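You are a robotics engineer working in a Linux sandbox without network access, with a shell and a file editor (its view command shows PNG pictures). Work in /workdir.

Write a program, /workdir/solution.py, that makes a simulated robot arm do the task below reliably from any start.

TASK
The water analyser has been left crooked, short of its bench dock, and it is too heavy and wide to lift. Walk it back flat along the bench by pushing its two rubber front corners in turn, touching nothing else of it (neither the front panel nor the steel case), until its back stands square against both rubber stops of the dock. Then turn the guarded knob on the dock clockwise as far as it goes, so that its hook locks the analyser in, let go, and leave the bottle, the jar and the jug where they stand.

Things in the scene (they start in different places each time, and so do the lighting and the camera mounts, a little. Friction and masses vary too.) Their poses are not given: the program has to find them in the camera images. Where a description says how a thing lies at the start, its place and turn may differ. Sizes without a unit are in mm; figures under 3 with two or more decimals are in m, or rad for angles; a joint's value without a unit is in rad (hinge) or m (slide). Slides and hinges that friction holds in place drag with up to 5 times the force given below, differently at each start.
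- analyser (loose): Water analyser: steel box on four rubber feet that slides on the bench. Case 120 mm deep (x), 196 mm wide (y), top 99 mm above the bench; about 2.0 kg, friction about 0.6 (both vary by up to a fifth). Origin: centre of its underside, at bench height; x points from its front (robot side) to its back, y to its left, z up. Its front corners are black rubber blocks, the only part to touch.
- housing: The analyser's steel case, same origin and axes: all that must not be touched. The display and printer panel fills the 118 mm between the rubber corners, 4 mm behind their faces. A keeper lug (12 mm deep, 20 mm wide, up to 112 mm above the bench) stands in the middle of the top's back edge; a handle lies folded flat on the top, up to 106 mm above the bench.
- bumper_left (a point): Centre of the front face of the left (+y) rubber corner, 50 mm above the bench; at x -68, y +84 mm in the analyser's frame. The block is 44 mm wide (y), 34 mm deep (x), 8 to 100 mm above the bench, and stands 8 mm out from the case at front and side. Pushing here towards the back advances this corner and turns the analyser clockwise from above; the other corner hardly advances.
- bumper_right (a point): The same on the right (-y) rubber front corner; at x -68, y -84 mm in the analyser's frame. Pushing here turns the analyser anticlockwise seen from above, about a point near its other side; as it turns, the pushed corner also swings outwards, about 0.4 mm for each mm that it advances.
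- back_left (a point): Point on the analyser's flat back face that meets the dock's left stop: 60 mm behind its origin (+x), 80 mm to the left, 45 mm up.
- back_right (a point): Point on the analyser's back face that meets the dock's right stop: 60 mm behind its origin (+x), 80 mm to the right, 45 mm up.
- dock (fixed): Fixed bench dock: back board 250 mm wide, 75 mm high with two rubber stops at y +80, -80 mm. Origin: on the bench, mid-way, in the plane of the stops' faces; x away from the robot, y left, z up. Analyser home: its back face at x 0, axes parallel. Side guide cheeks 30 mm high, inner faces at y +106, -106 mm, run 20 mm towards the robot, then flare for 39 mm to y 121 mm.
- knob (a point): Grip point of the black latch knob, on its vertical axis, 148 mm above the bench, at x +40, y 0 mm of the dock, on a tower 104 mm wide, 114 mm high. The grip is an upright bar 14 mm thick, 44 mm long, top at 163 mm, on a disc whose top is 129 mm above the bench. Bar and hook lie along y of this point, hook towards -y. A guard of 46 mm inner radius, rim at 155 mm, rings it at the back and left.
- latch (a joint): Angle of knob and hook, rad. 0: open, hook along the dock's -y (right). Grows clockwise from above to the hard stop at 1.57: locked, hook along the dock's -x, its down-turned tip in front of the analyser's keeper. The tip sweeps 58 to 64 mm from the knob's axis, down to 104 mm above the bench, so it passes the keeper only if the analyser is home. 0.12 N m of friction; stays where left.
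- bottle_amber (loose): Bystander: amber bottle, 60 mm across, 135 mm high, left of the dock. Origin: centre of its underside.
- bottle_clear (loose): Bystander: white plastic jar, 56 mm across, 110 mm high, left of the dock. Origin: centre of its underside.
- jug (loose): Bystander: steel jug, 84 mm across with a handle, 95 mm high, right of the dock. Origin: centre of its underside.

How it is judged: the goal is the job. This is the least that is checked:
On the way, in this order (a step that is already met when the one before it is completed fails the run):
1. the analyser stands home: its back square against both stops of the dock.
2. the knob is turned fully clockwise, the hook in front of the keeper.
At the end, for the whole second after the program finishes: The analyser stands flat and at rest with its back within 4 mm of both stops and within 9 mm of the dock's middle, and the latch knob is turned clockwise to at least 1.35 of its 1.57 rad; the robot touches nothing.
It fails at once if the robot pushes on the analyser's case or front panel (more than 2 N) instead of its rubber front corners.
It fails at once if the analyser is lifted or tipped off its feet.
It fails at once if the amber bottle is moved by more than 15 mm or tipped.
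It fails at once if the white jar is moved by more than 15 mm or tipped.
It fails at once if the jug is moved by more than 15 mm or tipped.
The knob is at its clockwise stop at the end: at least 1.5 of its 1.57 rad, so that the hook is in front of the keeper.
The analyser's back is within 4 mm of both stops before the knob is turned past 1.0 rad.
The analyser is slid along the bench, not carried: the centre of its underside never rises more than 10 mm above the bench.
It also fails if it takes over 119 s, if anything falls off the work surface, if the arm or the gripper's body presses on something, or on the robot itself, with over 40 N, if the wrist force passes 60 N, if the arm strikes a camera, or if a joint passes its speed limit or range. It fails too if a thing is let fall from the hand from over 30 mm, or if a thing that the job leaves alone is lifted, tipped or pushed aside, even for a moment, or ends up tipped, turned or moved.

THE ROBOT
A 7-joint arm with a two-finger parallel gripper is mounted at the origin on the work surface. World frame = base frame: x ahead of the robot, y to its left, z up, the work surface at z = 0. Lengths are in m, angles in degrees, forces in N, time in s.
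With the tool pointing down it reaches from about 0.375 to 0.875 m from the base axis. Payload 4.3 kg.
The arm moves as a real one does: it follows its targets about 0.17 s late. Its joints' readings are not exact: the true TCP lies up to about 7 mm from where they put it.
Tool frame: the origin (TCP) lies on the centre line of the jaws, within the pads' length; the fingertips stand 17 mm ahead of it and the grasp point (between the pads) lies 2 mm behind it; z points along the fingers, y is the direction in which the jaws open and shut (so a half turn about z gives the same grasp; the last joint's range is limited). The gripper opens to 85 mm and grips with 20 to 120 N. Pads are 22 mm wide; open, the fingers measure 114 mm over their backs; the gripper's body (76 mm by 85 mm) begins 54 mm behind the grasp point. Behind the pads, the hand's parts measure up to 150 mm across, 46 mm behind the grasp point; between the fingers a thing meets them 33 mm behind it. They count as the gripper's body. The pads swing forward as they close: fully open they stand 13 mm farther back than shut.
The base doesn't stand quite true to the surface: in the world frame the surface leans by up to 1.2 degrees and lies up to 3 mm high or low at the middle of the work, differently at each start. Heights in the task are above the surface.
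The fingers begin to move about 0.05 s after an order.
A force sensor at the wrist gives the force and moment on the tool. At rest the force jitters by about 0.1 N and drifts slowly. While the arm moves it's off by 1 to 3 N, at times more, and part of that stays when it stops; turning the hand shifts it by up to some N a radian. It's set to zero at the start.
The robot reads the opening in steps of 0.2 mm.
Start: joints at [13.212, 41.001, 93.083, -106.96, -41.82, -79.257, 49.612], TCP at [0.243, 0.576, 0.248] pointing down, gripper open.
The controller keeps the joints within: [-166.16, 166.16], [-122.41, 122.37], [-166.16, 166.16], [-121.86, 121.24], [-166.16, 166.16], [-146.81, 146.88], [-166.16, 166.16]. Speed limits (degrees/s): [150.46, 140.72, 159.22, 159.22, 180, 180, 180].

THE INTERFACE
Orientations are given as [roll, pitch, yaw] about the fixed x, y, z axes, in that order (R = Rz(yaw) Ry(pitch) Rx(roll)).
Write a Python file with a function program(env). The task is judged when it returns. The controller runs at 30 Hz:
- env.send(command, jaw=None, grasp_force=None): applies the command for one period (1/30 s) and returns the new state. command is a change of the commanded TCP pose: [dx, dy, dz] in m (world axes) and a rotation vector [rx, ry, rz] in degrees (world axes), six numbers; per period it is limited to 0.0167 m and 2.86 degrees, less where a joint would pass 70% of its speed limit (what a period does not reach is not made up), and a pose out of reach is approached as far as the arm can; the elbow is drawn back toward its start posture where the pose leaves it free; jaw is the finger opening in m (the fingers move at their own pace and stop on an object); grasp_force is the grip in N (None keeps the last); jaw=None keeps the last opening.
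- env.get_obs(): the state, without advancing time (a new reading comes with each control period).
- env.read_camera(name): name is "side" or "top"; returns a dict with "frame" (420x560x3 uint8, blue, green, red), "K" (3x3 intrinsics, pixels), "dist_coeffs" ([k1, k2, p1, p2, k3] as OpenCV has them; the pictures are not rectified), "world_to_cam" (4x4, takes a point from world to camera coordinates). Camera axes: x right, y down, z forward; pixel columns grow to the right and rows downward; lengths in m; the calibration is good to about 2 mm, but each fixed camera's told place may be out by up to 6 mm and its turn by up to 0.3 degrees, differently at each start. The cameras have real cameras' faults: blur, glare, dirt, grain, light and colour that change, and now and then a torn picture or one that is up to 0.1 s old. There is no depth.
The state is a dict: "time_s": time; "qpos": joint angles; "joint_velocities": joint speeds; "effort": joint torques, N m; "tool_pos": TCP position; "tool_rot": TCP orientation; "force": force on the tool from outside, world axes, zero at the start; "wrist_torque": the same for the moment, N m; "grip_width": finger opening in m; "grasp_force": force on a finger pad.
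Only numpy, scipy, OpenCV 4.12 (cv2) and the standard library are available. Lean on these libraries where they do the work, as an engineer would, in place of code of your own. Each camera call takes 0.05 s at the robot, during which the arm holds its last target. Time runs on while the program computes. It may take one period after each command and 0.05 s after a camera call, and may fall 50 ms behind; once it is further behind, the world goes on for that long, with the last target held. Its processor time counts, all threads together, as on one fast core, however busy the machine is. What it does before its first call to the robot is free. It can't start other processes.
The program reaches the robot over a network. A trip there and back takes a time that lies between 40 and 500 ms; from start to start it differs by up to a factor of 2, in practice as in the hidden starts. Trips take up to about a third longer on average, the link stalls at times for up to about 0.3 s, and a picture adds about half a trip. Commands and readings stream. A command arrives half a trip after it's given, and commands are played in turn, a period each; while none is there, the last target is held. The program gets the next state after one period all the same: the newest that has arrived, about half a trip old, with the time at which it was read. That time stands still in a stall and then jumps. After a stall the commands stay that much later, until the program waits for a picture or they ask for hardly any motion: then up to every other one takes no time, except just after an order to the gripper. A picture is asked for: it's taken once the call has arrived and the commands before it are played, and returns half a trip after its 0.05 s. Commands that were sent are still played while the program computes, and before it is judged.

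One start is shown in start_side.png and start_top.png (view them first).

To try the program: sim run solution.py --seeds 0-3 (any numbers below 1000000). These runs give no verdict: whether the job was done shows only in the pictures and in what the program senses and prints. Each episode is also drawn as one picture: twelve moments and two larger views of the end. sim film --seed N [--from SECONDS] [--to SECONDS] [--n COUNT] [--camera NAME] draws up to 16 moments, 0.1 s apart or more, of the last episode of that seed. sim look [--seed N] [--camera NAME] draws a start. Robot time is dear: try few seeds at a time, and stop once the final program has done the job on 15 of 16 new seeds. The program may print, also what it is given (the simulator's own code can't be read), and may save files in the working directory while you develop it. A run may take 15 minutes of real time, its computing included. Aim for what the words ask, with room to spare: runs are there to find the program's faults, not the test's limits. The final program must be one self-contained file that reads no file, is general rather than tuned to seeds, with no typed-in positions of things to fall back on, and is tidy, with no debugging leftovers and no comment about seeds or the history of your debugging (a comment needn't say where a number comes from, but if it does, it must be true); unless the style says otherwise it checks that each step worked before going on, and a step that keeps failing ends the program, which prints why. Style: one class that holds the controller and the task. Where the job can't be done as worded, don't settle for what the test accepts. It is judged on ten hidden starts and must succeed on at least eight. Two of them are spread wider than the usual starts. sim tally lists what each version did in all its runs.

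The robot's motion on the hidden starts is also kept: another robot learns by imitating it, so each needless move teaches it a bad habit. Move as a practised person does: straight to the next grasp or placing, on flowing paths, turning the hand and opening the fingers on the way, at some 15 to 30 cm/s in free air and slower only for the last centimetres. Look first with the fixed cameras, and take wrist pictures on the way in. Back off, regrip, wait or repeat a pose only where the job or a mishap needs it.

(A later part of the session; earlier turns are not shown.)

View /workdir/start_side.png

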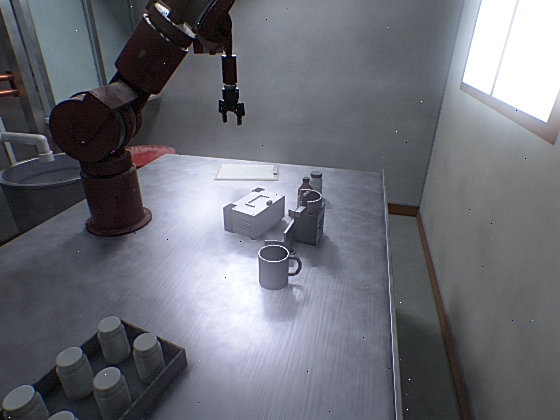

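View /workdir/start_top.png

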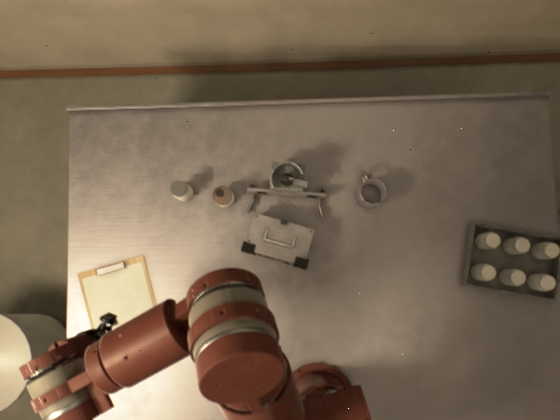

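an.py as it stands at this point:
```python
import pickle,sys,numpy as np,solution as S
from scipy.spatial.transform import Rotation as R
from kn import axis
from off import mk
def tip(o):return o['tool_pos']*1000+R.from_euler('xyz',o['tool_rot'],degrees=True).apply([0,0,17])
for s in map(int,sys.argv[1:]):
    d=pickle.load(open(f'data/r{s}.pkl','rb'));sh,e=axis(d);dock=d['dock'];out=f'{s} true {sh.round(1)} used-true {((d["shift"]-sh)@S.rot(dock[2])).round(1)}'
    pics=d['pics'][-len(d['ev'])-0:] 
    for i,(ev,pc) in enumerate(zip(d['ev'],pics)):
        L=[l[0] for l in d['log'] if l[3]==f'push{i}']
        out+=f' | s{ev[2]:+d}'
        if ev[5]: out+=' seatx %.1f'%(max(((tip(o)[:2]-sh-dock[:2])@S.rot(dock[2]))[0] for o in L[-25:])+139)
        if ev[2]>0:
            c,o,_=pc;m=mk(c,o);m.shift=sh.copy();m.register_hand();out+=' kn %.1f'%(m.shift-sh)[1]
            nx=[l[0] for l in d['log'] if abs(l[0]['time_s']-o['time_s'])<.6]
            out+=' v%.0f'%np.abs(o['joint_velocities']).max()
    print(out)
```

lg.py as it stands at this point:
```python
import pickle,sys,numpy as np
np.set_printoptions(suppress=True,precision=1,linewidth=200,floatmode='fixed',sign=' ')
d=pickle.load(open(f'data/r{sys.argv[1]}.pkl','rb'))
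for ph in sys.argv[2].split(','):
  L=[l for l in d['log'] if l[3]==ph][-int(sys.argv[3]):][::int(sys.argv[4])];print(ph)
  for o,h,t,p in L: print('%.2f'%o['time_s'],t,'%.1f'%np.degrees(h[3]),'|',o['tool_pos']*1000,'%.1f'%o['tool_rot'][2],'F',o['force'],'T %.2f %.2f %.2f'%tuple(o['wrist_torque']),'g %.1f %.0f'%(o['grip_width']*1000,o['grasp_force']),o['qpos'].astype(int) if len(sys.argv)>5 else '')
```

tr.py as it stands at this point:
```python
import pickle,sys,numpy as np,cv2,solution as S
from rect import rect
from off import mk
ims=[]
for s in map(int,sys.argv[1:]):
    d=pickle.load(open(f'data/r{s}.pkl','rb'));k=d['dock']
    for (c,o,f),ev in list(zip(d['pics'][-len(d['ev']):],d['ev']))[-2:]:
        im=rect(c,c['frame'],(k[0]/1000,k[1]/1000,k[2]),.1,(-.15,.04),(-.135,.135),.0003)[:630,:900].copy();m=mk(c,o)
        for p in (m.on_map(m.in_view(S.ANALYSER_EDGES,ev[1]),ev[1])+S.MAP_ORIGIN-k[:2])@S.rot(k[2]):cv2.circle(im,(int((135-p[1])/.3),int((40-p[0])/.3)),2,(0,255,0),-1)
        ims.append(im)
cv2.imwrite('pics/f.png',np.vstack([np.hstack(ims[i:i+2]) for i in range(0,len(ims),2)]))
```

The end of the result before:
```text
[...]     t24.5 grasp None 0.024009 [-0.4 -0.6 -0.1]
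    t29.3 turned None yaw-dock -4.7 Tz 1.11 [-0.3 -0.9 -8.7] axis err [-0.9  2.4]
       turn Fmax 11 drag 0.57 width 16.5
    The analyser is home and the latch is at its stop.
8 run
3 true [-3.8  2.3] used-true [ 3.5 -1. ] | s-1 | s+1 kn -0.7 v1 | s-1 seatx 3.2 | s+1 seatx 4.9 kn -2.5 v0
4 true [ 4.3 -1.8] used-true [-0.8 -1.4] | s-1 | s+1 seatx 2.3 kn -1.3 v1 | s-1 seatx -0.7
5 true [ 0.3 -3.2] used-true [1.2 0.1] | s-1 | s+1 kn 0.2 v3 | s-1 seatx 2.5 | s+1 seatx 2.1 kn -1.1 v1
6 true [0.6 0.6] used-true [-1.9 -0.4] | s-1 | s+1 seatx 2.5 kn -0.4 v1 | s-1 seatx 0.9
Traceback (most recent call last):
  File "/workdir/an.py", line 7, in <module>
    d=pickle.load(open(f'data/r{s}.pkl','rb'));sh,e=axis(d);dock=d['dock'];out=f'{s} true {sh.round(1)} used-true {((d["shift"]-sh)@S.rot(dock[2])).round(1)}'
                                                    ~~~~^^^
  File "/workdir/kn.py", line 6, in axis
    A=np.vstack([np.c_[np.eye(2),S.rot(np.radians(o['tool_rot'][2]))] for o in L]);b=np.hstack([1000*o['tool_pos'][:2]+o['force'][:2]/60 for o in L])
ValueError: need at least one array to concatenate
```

```bash
cd /workdir; python3 an.py 8 9 10; python3 lg.py 7 push0 400 5 q; python3 lg.py 9 push2 50 3; python3 lg.py 4 push2 50 3;python3 lg.py 8 push2 50 3; python3 lg.py 10 push0 400 8 q; python3 tr.py 9 4
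```

View /workdir/pics/f.png

```text
8 true [-1.7  0.9] used-true [-0.4 -3.1] | s-1 | s+1 seatx 1.3 kn -3.1 v1 | s-1 seatx 1.4
9 true [-8.7 -4.3] used-true [ 1.  -1.8] | s+1 kn -1.7 v0 | s-1 seatx 2.0 | s+1 seatx -0.6 kn 0.1 v0
10 true [-0.3 -3.1] used-true [-0.3 -2.1] | s+1 kn -2.1 v1 | s-1 | s+1 seatx 2.0 kn -2.8 v0 | s-1 seatx 1.3
push0
1.62 [ 242.6  575.7  247.9] 67.2 | [ 242.7  575.8  248.2] 67.2 F [-0.0  0.1  0.1] T 0.00 0.01 0.00 g 85.4 0 [  13   40   93 -106  -41  -79   49]
1.77 [ 248.2  570.1  245.7] 65.8 | [ 242.7  575.8  248.2] 67.2 F [-0.0  0.0  0.1] T -0.00 -0.00 0.01 g 85.4 0 [  13   40   93 -106  -41  -79   49]
1.93 [ 273.4  543.0  235.1] 59.1 | [ 242.7  575.8  248.2] 67.2 F [-0.1  0.0  0.0] T 0.00 -0.00 0.00 g 85.4 0 [  13   40   93 -106  -41  -79   49]
2.12 [ 301.9  508.4  222.1] 51.0 | [ 243.0  575.7  248.4] 67.0 F [-0.4 -0.2 -0.0] T 0.00 0.03 0.01 g 66.3 0 [  13   40   93 -106  -41  -79   49]
2.27 [ 327.3  471.7  208.8] 42.6 | [ 250.9  571.1  246.2] 64.6 F [-1.2  1.6  0.6] T 0.06 0.06 0.00 g 42.6 0 [  11   40   93 -108  -41  -77   51]
2.45 [ 349.5  433.2  195.1] 34.1 | [ 276.5  541.5  234.8] 57.9 F [ 0.5  0.6  0.4] T -0.00 0.02 0.01 g 14.9 0 [   6   38   93 -112  -41  -73   56]
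2.62 [ 368.4  393.1  181.2] 25.3 | [ 305.7  506.1  222.2] 49.9 F [ 0.7 -0.5  0.4] T -0.03 -0.00 -0.00 g 0.0 0 [   1   35   92 -117  -41  -67   61]
2.76 [ 383.5  351.8  166.8] 16.4 | [ 323.0  477.1  208.1] 44.0 F [ 0.6 -0.5 -0.5] T -0.02 0.06 0.01 g 0.0 0 [   0   30   87 -120  -38  -60   62]
2.92 [ 394.0  314.6  150.4] 8.7 | [ 347.2  440.2  197.5] 36.1 F [-0.6 -0.7  0.0] T -0.06 0.02 -0.00 g 0.0 0 [   5   23   69 -121  -32  -51   58]
3.12 [ 398.4  296.8  127.3] 7.0 | [ 364.1  405.4  188.1] 27.9 F [ 0.8 -1.0  0.1] T -0.02 0.07 0.00 g 0.0 0 [  17   19   48 -121  -27  -43   55]
3.28 [ 401.3  284.7  102.2] 7.0 | [ 376.1  368.3  173.9] 19.8 F [ 0.7 -1.0  0.5] T -0.03 0.07 -0.00 g 0.0 0 [  28   20   30 -121  -24  -37   55]
3.43 [ 406.7  276.1   83.9] 7.0 | [ 385.6  336.6  160.0] 13.8 F [-0.5 -1.1  0.9] T -0.09 0.08 -0.01 g 0.0 0 [  36   21   16 -121  -21  -32   55]
3.60 [ 415.2  275.7   81.7] 7.0 | [ 388.9  319.9  136.6] 12.1 F [-0.3  0.2 -0.0] T -0.04 0.10 0.00 g 0.0 0 [  42   25    7 -121  -18  -27   52]
3.78 [ 420.1  276.3   82.1] 7.0 | [ 391.6  307.2  108.2] 11.8 F [-0.7 -0.6 -0.1] T -0.04 0.12 0.01 g 0.0 0 [  45   29    1 -121  -15  -23   48]
3.95 [ 424.6  276.9   82.6] 7.0 | [ 397.8  298.1   91.9] 11.6 F [ 0.1 -1.2 -0.1] T -0.05 0.09 -0.01 g 0.0 0 [  47   31   -1 -121  -13  -19   47]
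4.12 [ 429.3  278.9   83.2] 5.5 | [ 401.8  297.4   88.4] 11.7 F [-0.5 -1.0 -0.1] T -0.03 0.11 -0.01 g 0.0 0 [  48   32   -2 -121  -13  -18   47]
4.26 [ 437.0  282.3   83.3] 3.1 | [ 405.2  297.8   89.1] 12.1 F [-0.4 -0.5 -0.1] T -0.03 0.13 -0.01 g 0.0 0 [  48   32   -3 -121  -14  -17   47]
4.42 [ 446.9  285.9   83.3] 0.0 | [ 410.3  298.9   89.0] 11.9 F [ 0.3 -1.3  0.1] T -0.06 0.14 -0.01 g 0.0 0 [  49   33   -4 -121  -14  -17   47]
4.62 [ 457.0  289.1   83.3] -3.0 | [ 418.4  304.1   89.8] 10.5 F [-0.4 -0.3 -0.2] T -0.02 0.13 -0.00 g 0.0 0 [  49   33   -4 -119  -14  -18   48]
4.78 [ 467.3  291.7   83.3] -6.1 | [ 426.2  305.2   89.7] 7.8 F [-0.5 -0.4  0.2] T -0.03 0.14 0.00 g 0.0 0 [  49   34   -4 -118  -13  -19   50]
4.92 [ 477.6  293.7   83.3] -9.2 | [ 435.0  308.7   89.4] 5.1 F [-0.2 -0.8  0.3] T -0.01 0.13 -0.00 g 0.0 0 [  49   35   -5 -116  -12  -21   51]
5.10 [ 488.1  295.2   83.3] -12.2 | [ 444.9  312.2   89.1] 1.9 F [-0.3  0.0  0.1] T -0.00 0.14 -0.00 g 0.0 0 [  49   36   -5 -113  -12  -22   54]
5.28 [ 498.0  296.1   83.3] -15.1 | [ 454.7  316.1   89.4] -1.2 F [-0.3 -0.8  0.1] T 0.01 0.13 -0.00 g 0.0 0 [  49   37   -5 -111  -11  -24   56]
5.44 [ 503.7  296.4   83.3] -16.8 | [ 465.1  317.0   89.7] -4.5 F [-0.3 -0.5  0.1] T 0.01 0.14 -0.01 g 0.0 0 [  48   38   -5 -109  -11  -25   59]
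5.61 [ 503.0  296.9   83.3] -17.0 | [ 476.3  316.7   89.9] -7.8 F [-0.2 -0.6 -0.7] T 0.00 0.13 -0.00 g 0.0 0 [  47   38   -5 -108  -12  -27   62]
5.77 [ 497.5  298.6   83.3] -17.0 | [ 485.1  318.2   89.7] -10.3 F [-0.7 -0.5  0.3] T 0.04 0.13 -0.00 g 0.0 0 [  46   38   -4 -107  -13  -28   65]
5.94 [ 486.8  301.9   83.3] -17.0 | [ 490.9  318.7   88.7] -11.9 F [-1.0 -1.3 -0.5] T -0.01 0.15 -0.01 g 0.0 0 [  44   38   -2 -106  -16  -29   68]
6.11 [ 483.6  302.9   83.3] -17.0 | [ 492.2  322.2   89.0] -12.0 F [ 0.3 -0.6  0.0] T 0.04 0.10 -0.00 g 0.0 0 [  43   38    0 -107  -18  -29   71]
push2
13.90 [ 511.8  100.2   83.0] 5.0 | [ 503.0  100.8   82.4] 5.9 F [-0.6 -0.8 -0.5] T -0.02 0.13 0.01 g 0.0 0 
14.00 [ 512.1  100.0   83.0] 4.9 | [ 506.1  101.2   82.9] 5.7 F [-0.8 -0.4 -0.0] T -0.02 0.13 0.02 g 0.0 0 
14.08 [ 512.5   99.9   83.1] 4.8 | [ 508.5  101.1   83.1] 5.5 F [-0.8 -0.2  0.0] T -0.01 0.13 0.02 g 0.0 0 
14.19 [ 512.8   99.8   83.1] 4.7 | [ 510.9   99.6   83.2] 5.2 F [-4.2  2.8  0.0] T 0.58 0.80 0.20 g 0.0 2 
14.24 [ 513.2   99.7   83.1] 4.6 | [ 511.1   99.0   83.1] 5.1 F [-6.3  3.6  1.7] T 0.80 1.08 0.27 g 0.0 3 
14.41 [ 513.7   99.5   83.2] 4.4 | [ 511.2   98.3   82.9] 4.8 F [-6.2  3.9  2.0] T 0.88 1.11 0.29 g 0.0 3 
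14.50 [ 514.1   99.3   83.2] 4.3 | [ 511.3   98.3   82.9] 4.7 F [-8.6  6.0  1.7] T 1.31 1.56 0.42 g 0.0 4 
14.54 [ 514.4   99.2   83.3] 4.2 | [ 511.3   98.2   82.9] 4.7 F [-9.9  7.6  2.2] T 1.57 1.77 0.50 g 0.0 4 
14.71 [ 514.8   99.1   83.3] 4.1 | [ 511.5   97.7   82.8] 4.5 F [-13.2   8.9   4.4] T 1.82 2.32 0.57 g 0.0 6 
14.80 [ 515.1   98.9   83.3] 4.0 | [ 511.6   97.7   82.8] 4.4 F [-16.2   9.7   6.4] T 1.95 2.67 0.62 g 0.0 7 
14.91 [ 515.5   98.8   83.4] 3.9 | [ 511.7   97.7   82.7] 4.3 F [-19.2  11.6   8.8] T 2.30 3.17 0.72 g -0.0 9 
14.99 [ 514.1   98.7   83.4] 3.9 | [ 511.8   97.7   82.7] 4.3 F [-21.6  12.9  10.7] T 2.57 3.51 0.80 g -0.0 10 
15.09 [ 512.9   98.6   83.4] 3.9 | [ 512.0   97.6   82.7] 4.2 F [-23.2  14.4  11.5] T 2.82 3.74 0.87 g -0.0 11 
15.15 [ 508.2   98.3   83.4] 3.9 | [ 512.0   97.6   82.6] 4.1 F [-24.5  15.1  13.3] T 2.96 3.95 0.91 g -0.0 11 
15.30 [ 501.1   97.8   83.4] 3.9 | [ 512.3   97.4   82.6] 4.0 F [-19.1   7.1   4.9] T 1.43 3.30 0.48 g -0.0 9 
15.41 [ 495.6   97.4   83.4] 3.9 | [ 512.7   96.8   82.7] 3.9 F [-16.8   9.5   1.0] T 1.91 3.08 0.61 g -0.0 8 
15.51 [ 493.8   97.3   83.4] 3.9 | [ 512.7   96.8   82.9] 3.9 F [-14.5   6.7  -2.5] T 1.37 2.77 0.45 g 0.0 6 
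push2
14.37 [ 516.9   45.3   83.3] -8.2 | [ 502.1   46.6   81.4] -10.8 F [ 0.0  0.9 -0.0] T 0.05 0.15 -0.00 g 0.0 0 
14.47 [ 517.3   45.3   83.3] -8.1 | [ 508.4   47.8   82.8] -10.5 F [-3.4  0.7 -0.4] T 0.02 1.10 -0.07 g 0.0 3 
14.57 [ 517.7   45.4   83.3] -8.0 | [ 510.4   47.1   82.9] -10.1 F [-11.2   4.1   4.1] T 0.63 2.06 0.07 g -0.0 6 
14.68 [ 518.0   45.4   83.4] -7.9 | [ 511.1   46.3   81.7] -9.3 F [-29.1   9.0  32.1] T 1.22 3.95 0.14 g 0.0 15 
14.78 [ 518.4   45.5   83.6] -7.8 | [ 512.2   45.6   81.0] -8.7 F [-19.6  -0.4  12.7] T -0.23 3.21 -0.20 g 0.0 10 
14.88 [ 518.7   45.6   83.8] -7.7 | [ 513.6   44.9   81.1] -8.5 F [-15.7  -1.1   5.7] T -0.37 2.81 -0.22 g 0.0 8 
14.95 [ 519.1   45.6   83.8] -7.6 | [ 514.3   44.7   81.3] -8.4 F [-13.1  -2.9   1.2] T -0.64 2.54 -0.28 g 0.0 6 
15.05 [ 519.5   45.7   83.8] -7.5 | [ 514.7   44.7   81.3] -8.3 F [-13.3  -5.8   0.0] T -1.12 2.65 -0.42 g 0.0 6 
15.13 [ 519.8   45.8   83.8] -7.4 | [ 514.7   44.6   81.3] -8.2 F [-13.2  -5.4   2.0] T -1.10 2.54 -0.40 g 0.0 6 
15.24 [ 520.2   45.8   83.8] -7.2 | [ 514.8   44.6   81.2] -8.1 F [-15.8  -5.7   4.8] T -1.17 2.86 -0.44 g 0.0 7 
15.34 [ 520.5   45.9   83.9] -7.1 | [ 514.8   44.6   81.2] -8.0 F [-17.5  -5.6   4.5] T -1.15 3.22 -0.45 g 0.0 8 
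15.46 [ 519.1   46.1   83.9] -7.1 | [ 515.2   44.6   81.3] -7.8 F [-14.6  -7.5  -0.0] T -1.53 2.84 -0.53 g 0.0 7 
15.57 [ 517.9   46.3   83.9] -7.1 | [ 515.9   44.7   81.4] -7.7 F [-13.5  -8.1  -1.2] T -1.59 2.74 -0.53 g 0.0 6 
15.67 [ 513.3   46.8   83.9] -7.1 | [ 516.4   44.8   81.5] -7.6 F [-13.0  -6.6  -1.5] T -1.35 2.68 -0.47 g 0.0 6 
15.77 [ 506.2   47.7   83.9] -7.1 | [ 516.7   44.9   81.4] -7.5 F [-13.7  -7.1  -0.3] T -1.45 2.70 -0.49 g 0.0 6 
15.87 [ 500.8   48.4   83.9] -7.1 | [ 516.7   44.9   81.4] -7.4 F [-14.4  -8.1   0.8] T -1.62 2.81 -0.54 g 0.0 7 
15.96 [ 498.9   48.6   83.9] -7.1 | [ 516.8   45.0   81.6] -7.2 F [-11.2  -4.3  -3.7] T -0.96 2.41 -0.35 g 0.0 5 
push2
15.61 [ 469.0 -118.4   83.3] 5.1 | [ 465.5 -117.8   82.3] 5.3 F [-0.4  1.6 -0.4] T -0.00 0.09 -0.01 g 0.0 0 
15.69 [ 469.3 -118.1   83.4] 5.1 | [ 466.8 -117.9   82.8] 5.2 F [-0.3  1.2 -0.5] T -0.01 0.09 -0.02 g 0.0 0 
15.80 [ 469.7 -118.0   83.4] 5.2 | [ 467.7 -118.2   83.4] 5.2 F [-0.3  1.3 -0.1] T -0.01 0.10 -0.02 g 0.0 0 
15.91 [ 470.0 -117.9   83.4] 5.3 | [ 468.3 -118.3   83.7] 5.1 F [-0.1  1.4 -0.1] T -0.01 0.10 -0.03 g 0.0 0 
16.01 [ 470.3 -117.9   83.5] 5.4 | [ 468.7 -118.1   83.7] 5.1 F [-0.3  1.2 -0.6] T -0.00 0.09 -0.01 g 0.0 0 
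16.09 [ 470.6 -117.8   83.5] 5.5 | [ 469.1 -117.9   83.6] 5.1 F [-0.5  1.2 -0.6] T -0.01 0.09 -0.02 g 0.0 0 
16.21 [ 470.9 -117.7   83.5] 5.6 | [ 469.6 -117.8   83.7] 5.2 F [-1.5  0.7 -0.5] T -0.05 0.30 -0.01 g 0.0 0 
16.31 [ 471.3 -117.6   83.5] 5.7 | [ 469.9 -117.7   83.8] 5.3 F [-6.1 -0.7 -2.6] T -0.36 1.20 -0.06 g 0.0 3 
16.41 [ 471.6 -117.5   83.5] 5.8 | [ 470.2 -117.8   83.9] 5.4 F [-7.9 -0.9 -4.5] T -0.42 1.62 -0.08 g 0.0 4 
16.51 [ 471.9 -117.4   83.5] 5.9 | [ 470.4 -117.8   83.9] 5.5 F [-13.4  -1.9  -4.9] T -0.67 2.70 -0.11 g 0.0 6 
16.60 [ 472.2 -117.3   83.5] 6.0 | [ 470.5 -117.8   83.9] 5.6 F [-16.5  -2.7  -4.9] T -0.81 3.31 -0.13 g 0.0 8 
16.70 [ 470.8 -117.5   83.4] 6.1 | [ 470.6 -117.8   83.9] 5.7 F [-20.5  -4.0  -5.1] T -1.02 4.11 -0.15 g 0.0 10 
16.79 [ 469.6 -117.6   83.4] 6.1 | [ 470.7 -117.8   83.9] 5.8 F [-24.9  -4.9  -4.4] T -1.20 4.84 -0.17 g 0.0 12 
16.90 [ 465.0 -118.1   83.4] 6.1 | [ 470.8 -117.8   83.9] 5.9 F [-29.9  -5.9  -3.4] T -1.38 5.73 -0.18 g 0.0 15 
16.99 [ 457.9 -118.8   83.4] 6.1 | [ 471.0 -117.9   83.9] 6.0 F [-37.2  -5.3  -1.8] T -1.23 7.05 -0.10 g 0.0 19 
17.09 [ 452.4 -119.4   83.4] 6.1 | [ 470.9 -118.0   84.1] 6.0 F [-29.5  -1.7  -3.7] T -0.65 5.70 -0.03 g 0.0 15 
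17.20 [ 450.6 -119.6   83.4] 6.1 | [ 470.5 -118.2   84.4] 6.1 F [-11.5   3.0  -8.1] T 0.25 2.54 0.10 g -0.0 5 
push0
1.92 [ 242.6  575.8  247.9] 67.2 | [ 242.6  575.8  247.9] 67.2 F [-0.0  0.2  0.0] T 0.01 0.01 0.00 g 85.4 0 [  13   41   93 -106  -41  -79   49]
2.15 [ 262.3  555.5  243.6] 64.4 | [ 242.6  575.8  247.9] 67.2 F [ 0.2  0.1 -0.0] T 0.00 0.01 -0.01 g 85.4 0 [  13   41   93 -106  -41  -79   49]
2.45 [ 309.9  500.0  232.1] 57.0 | [ 243.0  575.6  247.9] 67.1 F [-0.6  0.3  0.0] T 0.01 0.04 0.01 g 61.5 0 [  13   41   93 -106  -41  -79   49]
2.71 [ 350.1  438.4  220.1] 49.4 | [ 264.2  554.9  243.3] 64.0 F [-0.9  0.7 -0.1] T 0.03 0.03 -0.00 g 21.6 0 [   9   40   93 -109  -41  -77   50]
2.98 [ 381.3  371.9  207.5] 41.4 | [ 310.6  501.3  232.8] 57.1 F [ 0.2  0.4  0.5] T -0.01 -0.01 0.00 g 0.0 0 [   1   37   94 -114  -39  -73   52]
3.24 [ 402.5  301.7  194.5] 33.0 | [ 348.8  443.4  221.5] 49.9 F [-0.5  0.1 -0.1] T -0.02 -0.02 -0.01 g 0.0 0 [  -7   34   94 -118  -37  -68   53]
3.52 [ 412.5  229.2  180.7] 24.2 | [ 381.1  372.2  205.7] 41.5 F [-0.3 -0.7 -1.0] T -0.01 -0.02 0.00 g 0.0 0 [  -7   24   78 -121  -28  -56   44]
3.77 [ 410.3  156.2  166.2] 14.9 | [ 405.5  303.5  198.7] 33.0 F [ 0.0 -0.4  1.1] T 0.01 -0.00 -0.02 g 0.0 0 [   1   18   53 -121  -19  -49   33]
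4.05 [ 399.6   92.2  147.3] 6.7 | [ 414.7  230.2  182.7] 24.1 F [ 0.6  0.9 -0.7] T 0.00 -0.01 -0.01 g 0.0 0 [   9   17   32 -121  -13  -43   25]
4.32 [ 402.2   68.3  109.3] 5.8 | [ 413.2  157.8  169.9] 15.0 F [-0.6  0.9 -0.0] T -0.01 0.01 0.00 g 0.0 0 [  16   18   12 -121   -6  -39   19]
4.56 [ 411.7   56.0   84.0] 5.8 | [ 403.3   98.0  153.0] 7.3 F [-0.1 -1.1  0.7] T -0.06 0.03 -0.00 g 0.0 0 [  21   21   -2 -121    1  -36   11]
4.80 [ 422.0   56.8   84.7] 5.8 | [ 403.1   73.0  120.6] 5.8 F [ 0.1 -0.2  0.6] T -0.02 0.01 0.00 g 0.0 0 [  23   26   -7 -121    6  -31    4]
5.11 [ 429.2   58.9   85.5] 5.1 | [ 405.3   53.9   85.2] 5.5 F [-0.6 -0.7 -1.0] T -0.05 0.04 -0.01 g 0.0 0 [  21   31   -8 -121    9  -27    0]
5.38 [ 440.2   66.4   85.5] 1.4 | [ 419.4   56.3   86.1] 5.8 F [ 0.2  0.4 -0.2] T 0.00 -0.00 -0.01 g 0.0 0 [  20   32   -8 -120    9  -27    0]
5.54 [ 455.6   75.3   84.9] -3.5 | [ 422.6   57.6   86.3] 5.8 F [-0.3  0.1 -0.1] T 0.00 0.00 -0.01 g 0.0 0 [  20   32   -8 -119    9  -27    0]
5.89 [ 471.7   83.0   84.7] -8.4 | [ 427.0   60.1   85.2] 4.4 F [-10.5  -1.9   3.8] T -0.43 1.95 -0.00 g 0.0 5 [  20   33   -8 -118    9  -28    0]
6.18 [ 488.3   89.3   83.9] -13.3 | [ 443.4   69.7   85.1] -0.2 F [-5.4 -1.5 -4.3] T -0.23 1.10 -0.04 g 0.0 3 [  23   33  -10 -118   11  -25    5]
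6.44 [ 504.0   93.7   83.5] -17.7 | [ 457.7   77.8   84.3] -5.0 F [-8.1 -1.8  1.2] T -0.36 1.52 -0.09 g 0.0 4 [  26   34  -12 -117   12  -23   10]
6.72 [ 507.1   95.2   83.5] -18.9 | [ 474.8   85.5   83.7] -10.0 F [-5.5 -0.8 -1.9] T -0.15 1.34 -0.09 g 0.0 3 [  30   36  -15 -116   14  -21   15]
6.94 [ 497.0   98.6   83.5] -18.9 | [ 488.3   90.2   82.8] -14.1 F [-11.4  -0.6   7.8] T -0.19 1.94 -0.17 g 0.0 6 [  33   38  -18 -114   15  -19   20]
7.22 [ 487.7  101.8   83.5] -18.9 | [ 505.9   95.0   82.5] -17.9 F [-6.9 -2.0  1.4] T -0.32 1.49 -0.22 g 0.0 3 [  35   40  -20 -112   15  -20   24]
```

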